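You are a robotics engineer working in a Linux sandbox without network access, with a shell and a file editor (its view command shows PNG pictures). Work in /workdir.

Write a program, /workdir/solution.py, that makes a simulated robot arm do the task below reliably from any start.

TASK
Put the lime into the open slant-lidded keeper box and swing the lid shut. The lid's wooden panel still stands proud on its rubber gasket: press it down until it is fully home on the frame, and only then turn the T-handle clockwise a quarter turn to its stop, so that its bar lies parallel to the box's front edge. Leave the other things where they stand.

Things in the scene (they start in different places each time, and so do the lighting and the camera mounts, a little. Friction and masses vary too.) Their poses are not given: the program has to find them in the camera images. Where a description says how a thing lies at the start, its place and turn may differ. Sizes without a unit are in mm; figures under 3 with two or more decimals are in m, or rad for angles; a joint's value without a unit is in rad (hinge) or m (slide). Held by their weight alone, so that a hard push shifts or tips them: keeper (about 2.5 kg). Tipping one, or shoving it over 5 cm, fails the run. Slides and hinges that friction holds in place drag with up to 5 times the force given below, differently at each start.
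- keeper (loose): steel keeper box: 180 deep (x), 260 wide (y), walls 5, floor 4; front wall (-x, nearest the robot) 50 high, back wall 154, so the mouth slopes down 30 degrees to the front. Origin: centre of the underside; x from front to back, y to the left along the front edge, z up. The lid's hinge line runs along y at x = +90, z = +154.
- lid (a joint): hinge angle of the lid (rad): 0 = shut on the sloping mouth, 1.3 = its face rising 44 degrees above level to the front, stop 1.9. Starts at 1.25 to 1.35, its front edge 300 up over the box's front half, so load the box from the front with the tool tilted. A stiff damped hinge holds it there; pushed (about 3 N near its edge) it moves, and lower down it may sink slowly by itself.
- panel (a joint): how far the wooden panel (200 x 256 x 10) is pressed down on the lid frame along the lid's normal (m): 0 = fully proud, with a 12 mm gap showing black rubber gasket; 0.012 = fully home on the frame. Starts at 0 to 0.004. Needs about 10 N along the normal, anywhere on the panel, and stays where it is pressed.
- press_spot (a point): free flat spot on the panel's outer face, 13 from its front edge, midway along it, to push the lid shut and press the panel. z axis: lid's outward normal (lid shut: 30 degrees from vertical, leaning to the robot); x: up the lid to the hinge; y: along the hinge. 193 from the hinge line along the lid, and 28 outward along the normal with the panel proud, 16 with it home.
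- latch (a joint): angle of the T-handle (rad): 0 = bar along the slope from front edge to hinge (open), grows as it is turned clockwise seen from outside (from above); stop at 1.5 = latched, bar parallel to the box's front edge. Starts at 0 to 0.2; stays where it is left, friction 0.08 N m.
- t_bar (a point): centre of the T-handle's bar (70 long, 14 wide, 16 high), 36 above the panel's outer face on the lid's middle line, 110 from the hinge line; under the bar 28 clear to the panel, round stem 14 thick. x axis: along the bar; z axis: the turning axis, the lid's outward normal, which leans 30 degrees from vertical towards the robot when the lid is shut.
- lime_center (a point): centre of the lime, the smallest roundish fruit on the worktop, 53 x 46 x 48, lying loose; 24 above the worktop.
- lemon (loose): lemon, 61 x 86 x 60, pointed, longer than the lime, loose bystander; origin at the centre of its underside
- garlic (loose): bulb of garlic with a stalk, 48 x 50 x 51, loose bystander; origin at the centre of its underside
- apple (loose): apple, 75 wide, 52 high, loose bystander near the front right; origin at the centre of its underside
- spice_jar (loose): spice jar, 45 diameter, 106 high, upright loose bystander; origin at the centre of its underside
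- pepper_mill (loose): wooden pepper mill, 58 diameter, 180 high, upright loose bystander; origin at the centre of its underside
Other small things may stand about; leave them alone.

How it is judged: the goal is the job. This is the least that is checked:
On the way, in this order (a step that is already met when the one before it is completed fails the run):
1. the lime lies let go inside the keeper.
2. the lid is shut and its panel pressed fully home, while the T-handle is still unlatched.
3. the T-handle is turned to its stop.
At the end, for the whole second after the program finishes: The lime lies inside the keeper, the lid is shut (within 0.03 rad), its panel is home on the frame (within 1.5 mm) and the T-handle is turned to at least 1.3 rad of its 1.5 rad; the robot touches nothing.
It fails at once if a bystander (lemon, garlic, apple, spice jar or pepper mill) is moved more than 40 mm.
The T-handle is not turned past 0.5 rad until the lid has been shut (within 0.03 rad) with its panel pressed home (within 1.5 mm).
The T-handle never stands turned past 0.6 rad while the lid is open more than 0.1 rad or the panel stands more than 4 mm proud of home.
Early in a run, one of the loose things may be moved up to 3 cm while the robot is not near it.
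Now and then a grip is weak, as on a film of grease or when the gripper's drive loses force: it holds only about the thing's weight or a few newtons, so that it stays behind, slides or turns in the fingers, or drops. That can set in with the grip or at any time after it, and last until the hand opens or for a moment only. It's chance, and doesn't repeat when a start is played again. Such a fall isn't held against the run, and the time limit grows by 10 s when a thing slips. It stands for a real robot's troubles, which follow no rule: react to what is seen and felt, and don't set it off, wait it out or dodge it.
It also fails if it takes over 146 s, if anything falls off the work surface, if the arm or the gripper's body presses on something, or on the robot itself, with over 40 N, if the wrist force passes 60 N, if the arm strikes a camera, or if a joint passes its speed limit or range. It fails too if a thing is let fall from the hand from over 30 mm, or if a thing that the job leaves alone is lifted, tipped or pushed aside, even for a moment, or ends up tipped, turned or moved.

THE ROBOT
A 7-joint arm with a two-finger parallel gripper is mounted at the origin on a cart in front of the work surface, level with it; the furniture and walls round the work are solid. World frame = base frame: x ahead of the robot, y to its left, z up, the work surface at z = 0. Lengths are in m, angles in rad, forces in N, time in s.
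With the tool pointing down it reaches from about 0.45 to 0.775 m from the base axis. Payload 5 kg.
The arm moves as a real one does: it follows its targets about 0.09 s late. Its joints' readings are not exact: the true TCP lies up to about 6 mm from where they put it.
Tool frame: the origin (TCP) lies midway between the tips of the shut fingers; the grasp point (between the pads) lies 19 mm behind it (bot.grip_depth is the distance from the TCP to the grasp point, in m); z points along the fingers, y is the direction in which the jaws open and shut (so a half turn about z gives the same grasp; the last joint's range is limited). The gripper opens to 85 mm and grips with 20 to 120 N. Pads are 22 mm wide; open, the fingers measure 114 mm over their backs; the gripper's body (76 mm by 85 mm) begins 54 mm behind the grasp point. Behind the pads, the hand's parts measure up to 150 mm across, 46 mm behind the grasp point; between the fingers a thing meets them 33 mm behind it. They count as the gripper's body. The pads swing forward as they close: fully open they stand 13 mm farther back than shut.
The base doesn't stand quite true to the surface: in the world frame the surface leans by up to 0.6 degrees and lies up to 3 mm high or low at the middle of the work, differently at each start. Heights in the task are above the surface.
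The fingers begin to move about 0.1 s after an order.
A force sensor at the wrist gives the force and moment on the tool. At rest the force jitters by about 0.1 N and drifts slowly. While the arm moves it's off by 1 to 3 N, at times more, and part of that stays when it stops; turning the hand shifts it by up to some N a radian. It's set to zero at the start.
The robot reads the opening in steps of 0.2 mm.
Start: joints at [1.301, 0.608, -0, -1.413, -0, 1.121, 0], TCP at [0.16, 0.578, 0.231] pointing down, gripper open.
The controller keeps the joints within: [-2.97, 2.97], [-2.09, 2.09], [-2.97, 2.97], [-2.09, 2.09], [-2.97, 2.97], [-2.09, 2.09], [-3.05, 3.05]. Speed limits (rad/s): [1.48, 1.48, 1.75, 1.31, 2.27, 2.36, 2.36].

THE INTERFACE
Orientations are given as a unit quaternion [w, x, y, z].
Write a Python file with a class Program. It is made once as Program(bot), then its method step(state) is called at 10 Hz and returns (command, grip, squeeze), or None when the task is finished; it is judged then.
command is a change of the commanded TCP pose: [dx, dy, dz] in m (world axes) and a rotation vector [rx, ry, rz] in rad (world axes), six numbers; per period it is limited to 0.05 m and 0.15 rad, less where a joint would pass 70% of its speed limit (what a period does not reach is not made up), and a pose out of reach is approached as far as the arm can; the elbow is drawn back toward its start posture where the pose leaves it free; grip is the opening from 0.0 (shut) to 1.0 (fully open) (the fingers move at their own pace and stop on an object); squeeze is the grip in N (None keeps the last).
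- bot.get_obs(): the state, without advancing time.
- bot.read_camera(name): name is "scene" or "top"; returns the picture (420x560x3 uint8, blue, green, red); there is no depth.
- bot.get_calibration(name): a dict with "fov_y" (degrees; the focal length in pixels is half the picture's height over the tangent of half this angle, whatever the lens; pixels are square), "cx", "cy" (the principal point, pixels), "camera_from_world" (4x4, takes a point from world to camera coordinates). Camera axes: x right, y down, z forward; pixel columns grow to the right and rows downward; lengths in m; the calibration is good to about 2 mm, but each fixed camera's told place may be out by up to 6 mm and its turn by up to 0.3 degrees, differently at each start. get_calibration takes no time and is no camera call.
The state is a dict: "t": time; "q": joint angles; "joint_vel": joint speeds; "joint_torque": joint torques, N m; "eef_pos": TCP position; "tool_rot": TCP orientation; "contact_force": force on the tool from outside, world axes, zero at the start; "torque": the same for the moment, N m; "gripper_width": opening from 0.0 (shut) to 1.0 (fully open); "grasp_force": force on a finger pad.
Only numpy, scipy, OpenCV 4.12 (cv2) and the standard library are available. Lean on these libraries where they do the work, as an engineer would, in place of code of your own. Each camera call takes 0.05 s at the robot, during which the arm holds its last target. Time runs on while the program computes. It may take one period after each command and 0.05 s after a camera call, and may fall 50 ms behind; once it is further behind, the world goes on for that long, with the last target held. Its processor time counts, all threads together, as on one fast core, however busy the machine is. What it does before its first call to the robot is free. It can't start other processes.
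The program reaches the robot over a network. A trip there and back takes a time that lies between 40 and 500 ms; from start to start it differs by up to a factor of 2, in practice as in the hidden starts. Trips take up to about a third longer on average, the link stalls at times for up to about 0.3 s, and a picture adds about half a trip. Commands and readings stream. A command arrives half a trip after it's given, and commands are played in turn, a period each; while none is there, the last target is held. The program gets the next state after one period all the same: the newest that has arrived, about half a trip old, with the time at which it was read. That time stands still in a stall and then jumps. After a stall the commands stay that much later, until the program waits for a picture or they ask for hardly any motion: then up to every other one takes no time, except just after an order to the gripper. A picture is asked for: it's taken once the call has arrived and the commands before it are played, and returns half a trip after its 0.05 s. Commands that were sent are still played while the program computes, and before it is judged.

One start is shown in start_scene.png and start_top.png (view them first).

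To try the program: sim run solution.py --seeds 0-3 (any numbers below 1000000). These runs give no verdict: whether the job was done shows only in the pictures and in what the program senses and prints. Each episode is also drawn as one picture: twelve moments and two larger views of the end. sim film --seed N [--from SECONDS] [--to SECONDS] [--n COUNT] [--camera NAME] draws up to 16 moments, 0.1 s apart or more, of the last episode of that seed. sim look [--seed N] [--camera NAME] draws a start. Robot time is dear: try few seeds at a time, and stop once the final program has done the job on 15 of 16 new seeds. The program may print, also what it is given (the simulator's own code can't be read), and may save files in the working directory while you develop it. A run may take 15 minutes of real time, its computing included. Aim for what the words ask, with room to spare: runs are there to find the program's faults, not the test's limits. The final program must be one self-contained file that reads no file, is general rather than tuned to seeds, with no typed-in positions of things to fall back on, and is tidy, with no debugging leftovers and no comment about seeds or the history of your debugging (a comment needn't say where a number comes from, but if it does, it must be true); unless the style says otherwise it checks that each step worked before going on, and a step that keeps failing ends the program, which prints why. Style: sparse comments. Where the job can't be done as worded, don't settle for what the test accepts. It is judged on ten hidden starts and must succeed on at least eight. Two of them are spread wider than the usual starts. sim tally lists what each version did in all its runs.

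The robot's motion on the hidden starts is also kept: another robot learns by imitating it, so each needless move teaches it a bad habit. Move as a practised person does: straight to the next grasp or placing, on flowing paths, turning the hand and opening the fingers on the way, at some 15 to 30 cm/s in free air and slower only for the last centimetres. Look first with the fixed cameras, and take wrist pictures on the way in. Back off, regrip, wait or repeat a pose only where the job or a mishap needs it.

View /workdir/start_scene.png

View /workdir/start_top.png

```bash
cd /workdir; ls -la; sim --help; sim run --help; sim look --help; sim film --help; nproc; python3 -V
```

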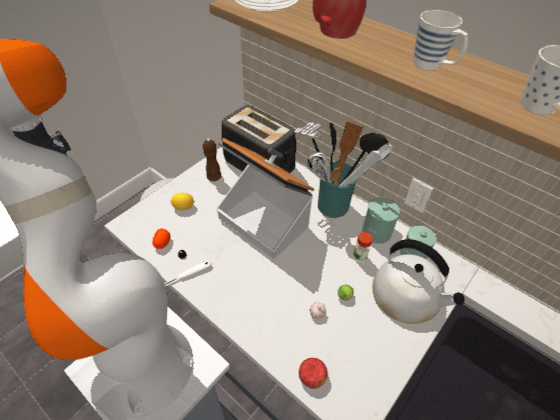

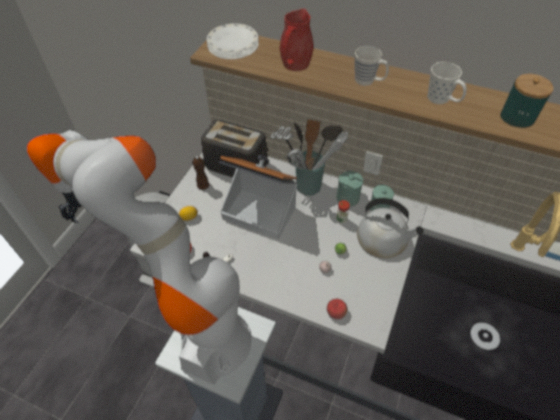

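```text
total 720
drwxr-xr-x  3 agent agent   4096 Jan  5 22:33 .
drwxr-xr-x 23 root  root    4096 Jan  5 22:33 ..
drwxr-xr-x  2 agent agent   4096 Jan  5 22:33 pics
-rw-r--r--  1 agent agent 365893 Jan  1  1970 start_scene.png
-rw-r--r--  1 agent agent 354451 Jan  1  1970 start_top.png
usage: sim [-h] {run,look,film,tally} ...

positional arguments:
  {run,look,film,tally}

options:
  -h, --help            show this help message and exit
usage: sim run [-h] [--seeds SEEDS] [--film] program

positional arguments:
  program

options:
  -h, --help     show this help message and exit
  --seeds SEEDS
  --film
usage: sim look [-h] [--seed SEED] [--camera CAMERA]

options:
  -h, --help       show this help message and exit
  --seed SEED
  --camera CAMERA
usage: sim film [-h] [--seed SEED] [--from START] [--to STOP] [--n N]
                [--camera CAMERA]

options:
  -h, --help       show this help message and exit
  --seed SEED
  --from START
  --to STOP
  --n N
  --camera CAMERA
4
Python 3.13.15
```

```bash
cd /workdir; for s in 0 1 2; do sim look --seed $s; done; sim look --seed 0 --camera top; sim look --seed 0 --camera foo; ls -la pics; sim tally; python3 -c "import numpy, scipy, cv2; print(numpy.__version__, scipy.__version__, cv2.__version__)"; pip list 2>/dev/null
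```

```text
picture: /workdir/pics/look_1.png
picture: /workdir/pics/look_2.png
picture: /workdir/pics/look_3.png
picture: /workdir/pics/look_4.png
total 1436
drwxr-xr-x 2 agent agent   4096 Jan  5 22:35 .
drwxr-xr-x 3 agent agent   4096 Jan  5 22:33 ..
-rw-r--r-- 1 agent agent 353800 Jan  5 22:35 look_1.png
-rw-r--r-- 1 agent agent 366631 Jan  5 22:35 look_2.png
-rw-r--r-- 1 agent agent 369256 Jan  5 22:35 look_3.png
-rw-r--r-- 1 agent agent 364321 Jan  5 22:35 look_4.png
no runs yet
2.3.5 1.16.1 4.12.0
refused: cameras: scene, top
```

```bash
cd /workdir; mkdir -p data; cat > cap.py <<'E'
import numpy as np, pickle, os, time
class Program:
    def __init__(s, bot):
        s.bot=bot
    def step(s, st):
        b=s.bot
        d={'st':st}
        for c in ('scene','top'):
            d[c]=[b.read_camera(c) for _ in range(2)]
            d['cal_'+c]=b.get_calibration(c)
        print(st, d['cal_scene'], d['cal_top'], b.grip_depth, b.get_obs()['t'], [a for a in dir(b) if not a.startswith('_')])
        n='/workdir/data/cap_%d.pkl'%(time.time()*1000)
        pickle.dump(d,open(n,'wb')); print(n)
        return None
E
time sim run cap.py --seeds 0-1; ls data pics
```

```text
seed 0: ran (3.76 s)
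  peaks (forces smoothed over 0.04 s; joint_speed as a share of its limit): {'wrist_N': 0.03, 'joint_speed': 0.0}
  printed:
    {'t': 0.0, 'q': array([ 1.30099846e+00,  6.07799365e-01,  2.79897408e-06, -1.41319907e+00,
            4.93011765e-08,  1.12059607e+00,  2.90857935e-06]), 'joint_vel': array([-0.003271  , -0.00152601, -0.00273732, -0.00019896,  0.00138796,
            0.00551502,  0.00051208]), 'joint_torque': array([-1.13035449e-01, -5.86969611e+01, -5.58013256e-01,  2.37703037e+01,
           -6.46095059e-01,  1.86445543e-02,  6.16312154e-03]), 'eef_pos': array([0.15991758, 0.57828498, 0.23132181]), 'tool_rot': array([-9.35102038e-08,  7.95781763e-01,  6.05583509e-01, -1.23347531e-06]), 'contact_force': array([0., 0., 0.]), 'torque': array([-0.00446669, -0.00288922, -0.00671861]), 'grasp_force': 0.0, 'gripper_width': 1.0009953161592504} {'fov_y': 55.765098988513714, 'cx': 276.00052138432807, 'cy': 213.35403582095316, 'camera_from_world': array([[ 0.63876808, -0.76891168, -0.0273894 , -0.30666051],
           [-0.59907215, -0.47470667, -0.6447993 ,  0.39338571],
           [ 0.48279178,  0.42828544, -0.76386104,  1.04549467],
           [ 0.        ,  0.        ,  0.        ,  1.        ]])} {'fov_y': 48.60951374708067, 'cx': 274.55179614402147, 'cy': 205.99986486198267, 'camera_from_world': array([[ 0.41155076, -0.9113851 , -0.00178389, -0.19724744],
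           [-0.71241404, -0.32048016, -0.62430658,  0.47676016],
           [ 0.56841201,  0.25820471, -0.78117739,  1.59434252],
           [ 0.        ,  0.        ,  0.        ,  1.        ]])} 0.0187 2.2667 ['PlanningError', 'get_calibration', 'get_obs', 'grip_depth', 'read_camera']
    /workdir/data/cap_1799188575926.pkl
seed 1: ran (3.18 s)
  peaks (forces smoothed over 0.04 s; joint_speed as a share of its limit): {'wrist_N': 0.02, 'joint_speed': 0.0}
  printed:
    {'t': 0.0, 'q': array([ 1.30100027e+00,  6.07801001e-01,  4.81732741e-07, -1.41320087e+00,
            6.24898904e-07,  1.12060076e+00, -8.16766562e-07]), 'joint_vel': array([-2.69945241e-03, -6.11878820e-05,  3.48903429e-03,  3.01918273e-03,
            1.82276884e-03,  2.78213429e-03,  1.56489393e-03]), 'joint_torque': array([-4.77520407e-01, -5.84099598e+01, -7.22592054e-01,  2.38934649e+01,
           -6.58175001e-01, -1.00974781e-03,  6.25268339e-03]), 'eef_pos': array([0.15991699, 0.57828259, 0.23132018]), 'tool_rot': array([ 2.68790969e-06,  7.95780738e-01,  6.05584855e-01, -4.22377988e-06]), 'contact_force': array([0., 0., 0.]), 'torque': array([ 0.00662999, -0.01516911,  0.00448793]), 'grasp_force': 0.0, 'gripper_width': 1.0009953161592504} {'fov_y': 55.765098988513714, 'cx': 276.00052138432807, 'cy': 213.35403582095316, 'camera_from_world': array([[ 0.64788756, -0.76169203, -0.00818324, -0.31951076],
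           [-0.58449452, -0.49021873, -0.64656922,  0.41979053],
           [ 0.48847504,  0.42368721, -0.76281143,  1.02544043],
           [ 0.        ,  0.        ,  0.        ,  1.        ]])} {'fov_y': 48.60951374708067, 'cx': 274.55179614402147, 'cy': 205.99986486198267, 'camera_from_world': array([[ 0.39845767, -0.91700385, -0.01831454, -0.18654856],
           [-0.73518005, -0.30738473, -0.60417292,  0.45091851],
           [ 0.54839928,  0.25420182, -0.79664274,  1.60280566],
           [ 0.        ,  0.        ,  0.        ,  1.        ]])} 0.0187 1.7417 ['PlanningError', 'get_calibration', 'get_obs', 'grip_depth', 'read_camera']
    /workdir/data/cap_1799188575456.pkl
2 run
data:
cap_1799188575456.pkl
cap_1799188575926.pkl

pics:
look_1.png
look_2.png
look_3.png
look_4.png

real	0m5.211s
user	0m0.031s
sys	0m0.000s
```

```bash
cd /workdir; mv data/cap_1799188575926.pkl data/s0.pkl; mv data/cap_1799188575456.pkl data/s1.pkl
sed -i '/print(st,/d; s/range(2)/range(1)/' cap.py
sim run cap.py --seeds 2-15 > o.txt; python3 - <<'E'
import re,os
t=open('o.txt').read()
for s,n in zip(re.findall(r'seed (\d+):',t),re.findall(r'/workdir/data/\S+',t)): os.rename(n,f'data/s{s}.pkl')
import pickle,cv2,numpy as np
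for cam in ('scene','top'):
  for k in range(2):
    ims=[pickle.load(open(f'data/s{s}.pkl','rb'))[cam][0] for s in range(8*k,8*k+8)]
    ims=[cv2.resize(i[70:420,70:470] if cam=='scene' else i[90:370,120:440],(500,438),interpolation=cv2.INTER_CUBIC) for i in ims]
    cv2.imwrite(f'm_{cam}{k}.png',np.vstack([np.hstack(ims[:4]),np.hstack(ims[4:])]))
E
grep ran o.txt
```

View /workdir/m_scene0.png

View /workdir/m_scene1.png

View /workdir/m_top0.png

```text
seed 2: ran (2.47 s)
seed 3: ran (2.26 s)
seed 4: ran (2.32 s)
seed 5: ran (2.89 s)
seed 6: ran (2.28 s)
seed 7: ran (2.33 s)
seed 8: ran (2.9 s)
seed 9: ran (2.26 s)
seed 10: ran (2.38 s)
seed 11: ran (2.83 s)
seed 12: ran (2.21 s)
seed 13: ran (2.53 s)
seed 14: ran (2.2 s)
seed 15: ran (2.23 s)
```

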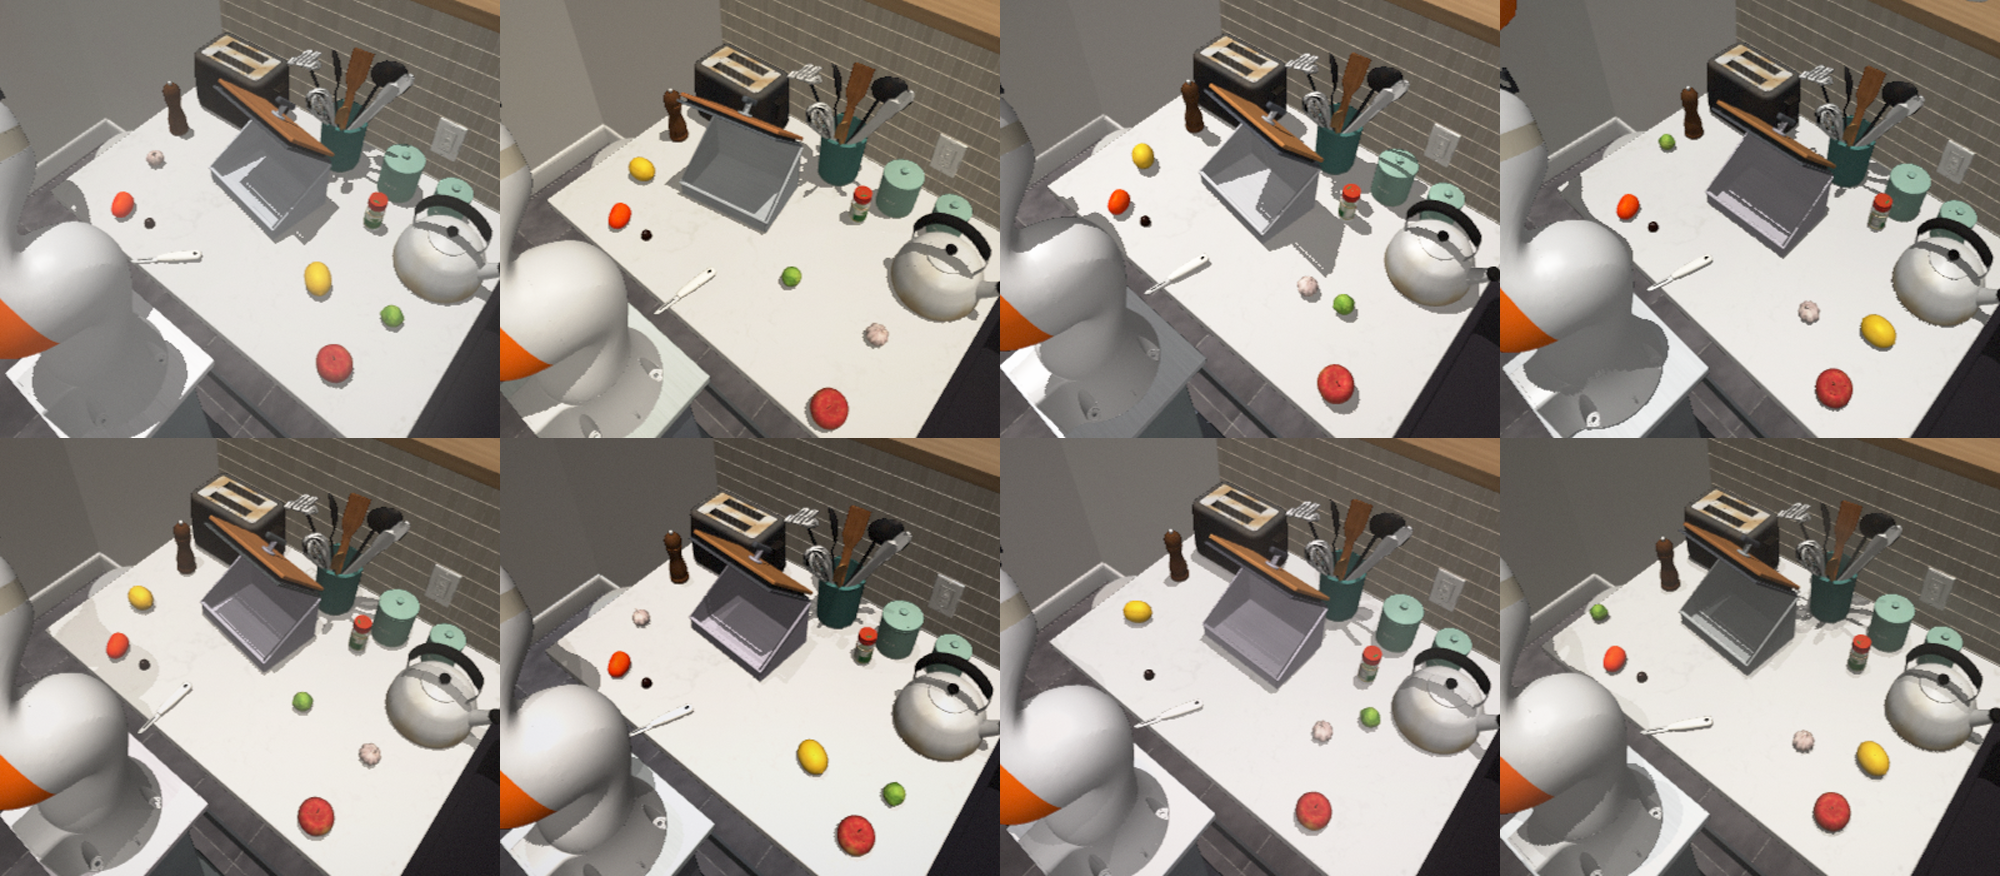

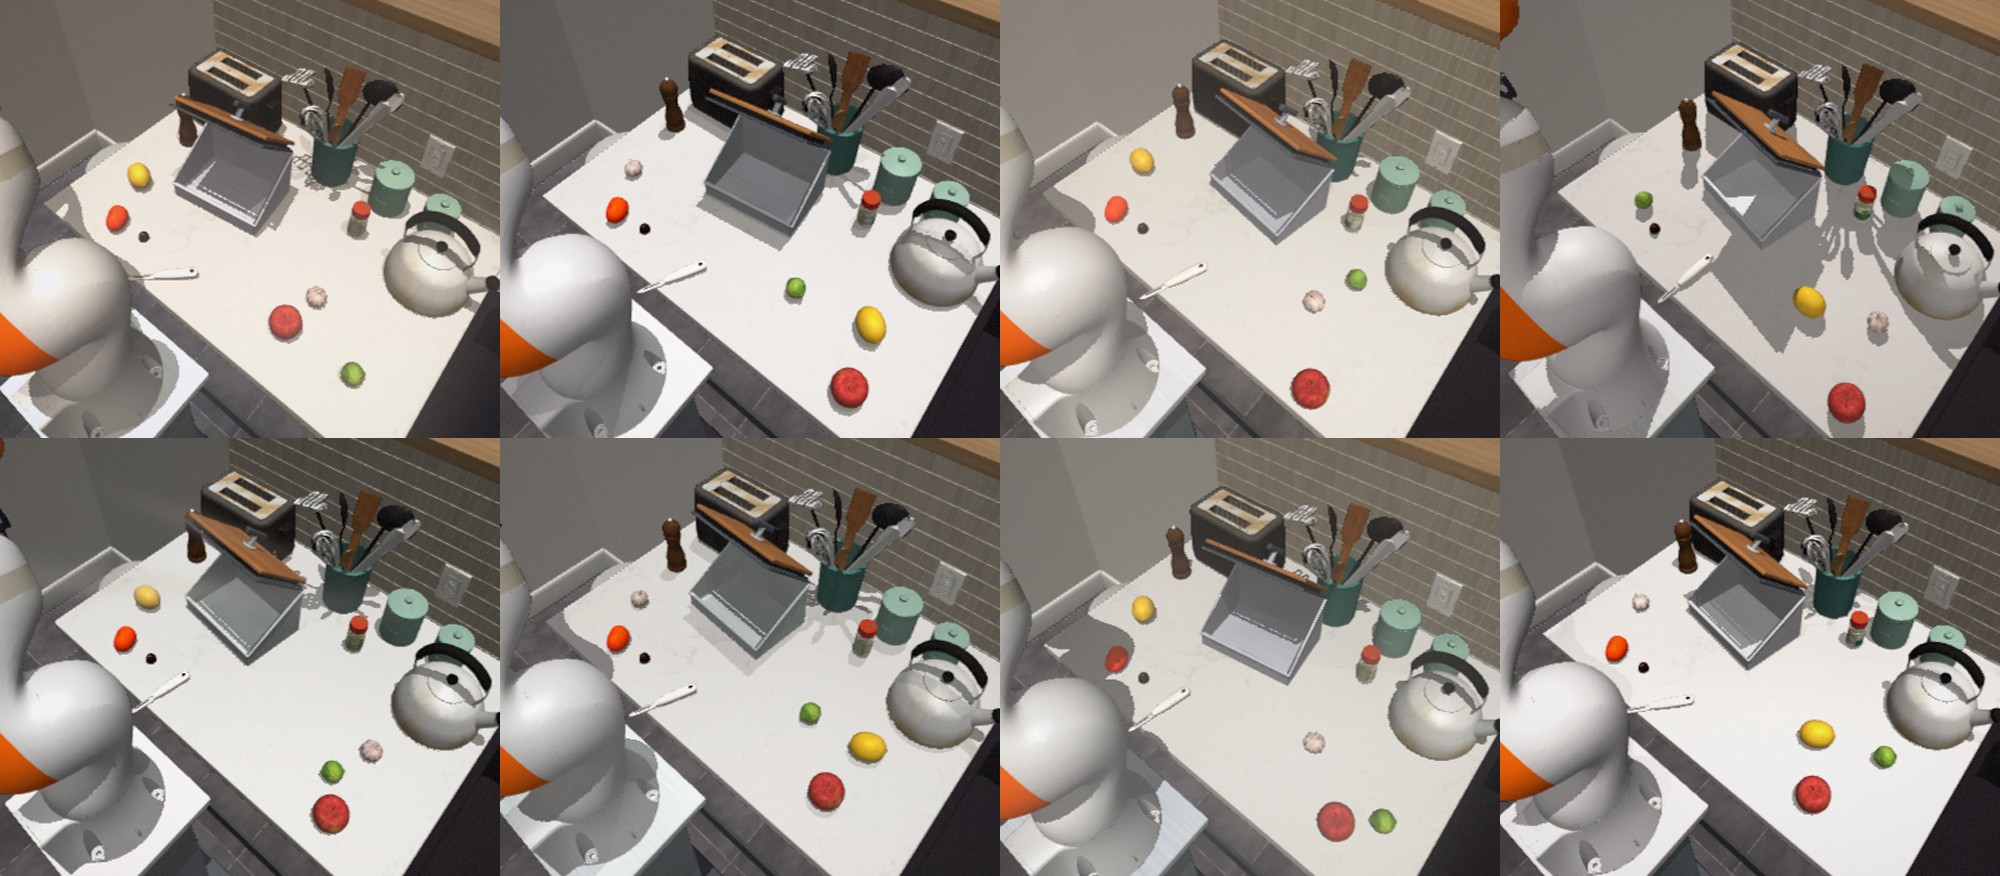

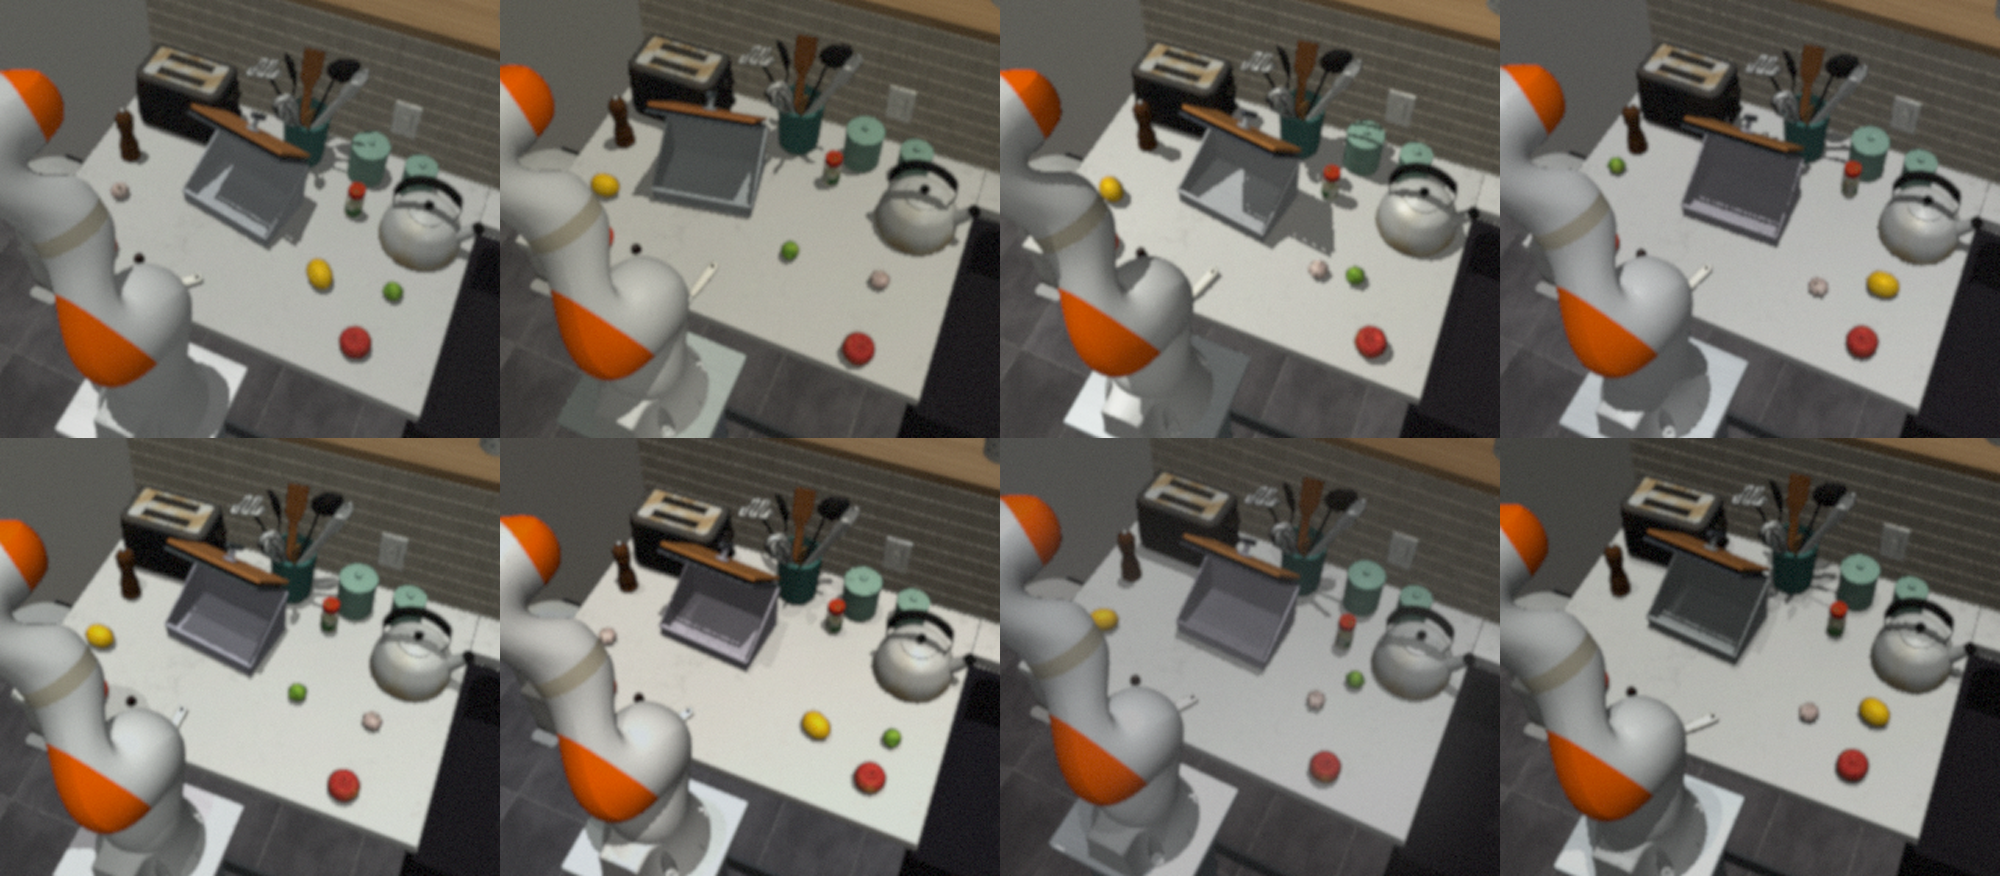

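```bash
cd /workdir; cat > u.py <<'E'
import pickle,cv2,numpy as np
def load(s): return pickle.load(open(f'/workdir/data/s{s}.pkl','rb'))
def proj(cal,P):
    T=cal['camera_from_world']; f=210/np.tan(np.radians(cal['fov_y'])/2)
    p=P@T[:3,:3].T+T[:3,3]
    return p[...,:2]/p[...,2:]*f+[cal['cx'],cal['cy']]
E
python3 - <<'E'
from u import *
o=[]
for s in (0,8):
  d=load(s); r=[]
  for c in ('scene','top'):
    cal=d['cal_'+c]; print(np.linalg.inv(cal['camera_from_world'])[:3,3])
    X,Y=np.meshgrid(np.arange(1.1,0.1,-.0016),np.arange(0.8,-0.7,-.0016),indexing='ij')
    uv=proj(cal,np.stack([X,Y,0*X],-1)).astype(np.float32)
    im=cv2.remap(d[c][0],uv[...,0],uv[...,1],cv2.INTER_CUBIC)
    for x in np.arange(.2,1.1,.1):
        for y in np.arange(-.6,.8,.1):
            p=(int((0.8-y)/.0016),int((1.1-x)/.0016)); cv2.circle(im,p,2,(255,0,0),-1)
            if abs(y)<.01 or abs(x-.2)<.01: cv2.putText(im,'%.1f,%.1f'%(x,y),p,0,.35,(0,0,255))
    r.append(im)
  o.append(np.hstack(r))
cv2.imwrite('a.png',np.vstack(o))
ims=[cv2.resize(load(s)['scene'][0][115:275,195:355],None,fx=4,fy=4,interpolation=cv2.INTER_CUBIC) for s in (0,1,5,11,12,14)]
cv2.imwrite('b.png',np.vstack([np.hstack(ims[:3]),np.hstack(ims[3:])]))
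E
```

View /workdir/a.png

View /workdir/b.png

```text
[-0.07320487 -0.49682217  1.04386822]
[-0.48541547 -0.43864295  1.54275697]
[-0.08454914 -0.47065719  1.06608527]
[-0.50500335 -0.43460019  1.55983359]
```

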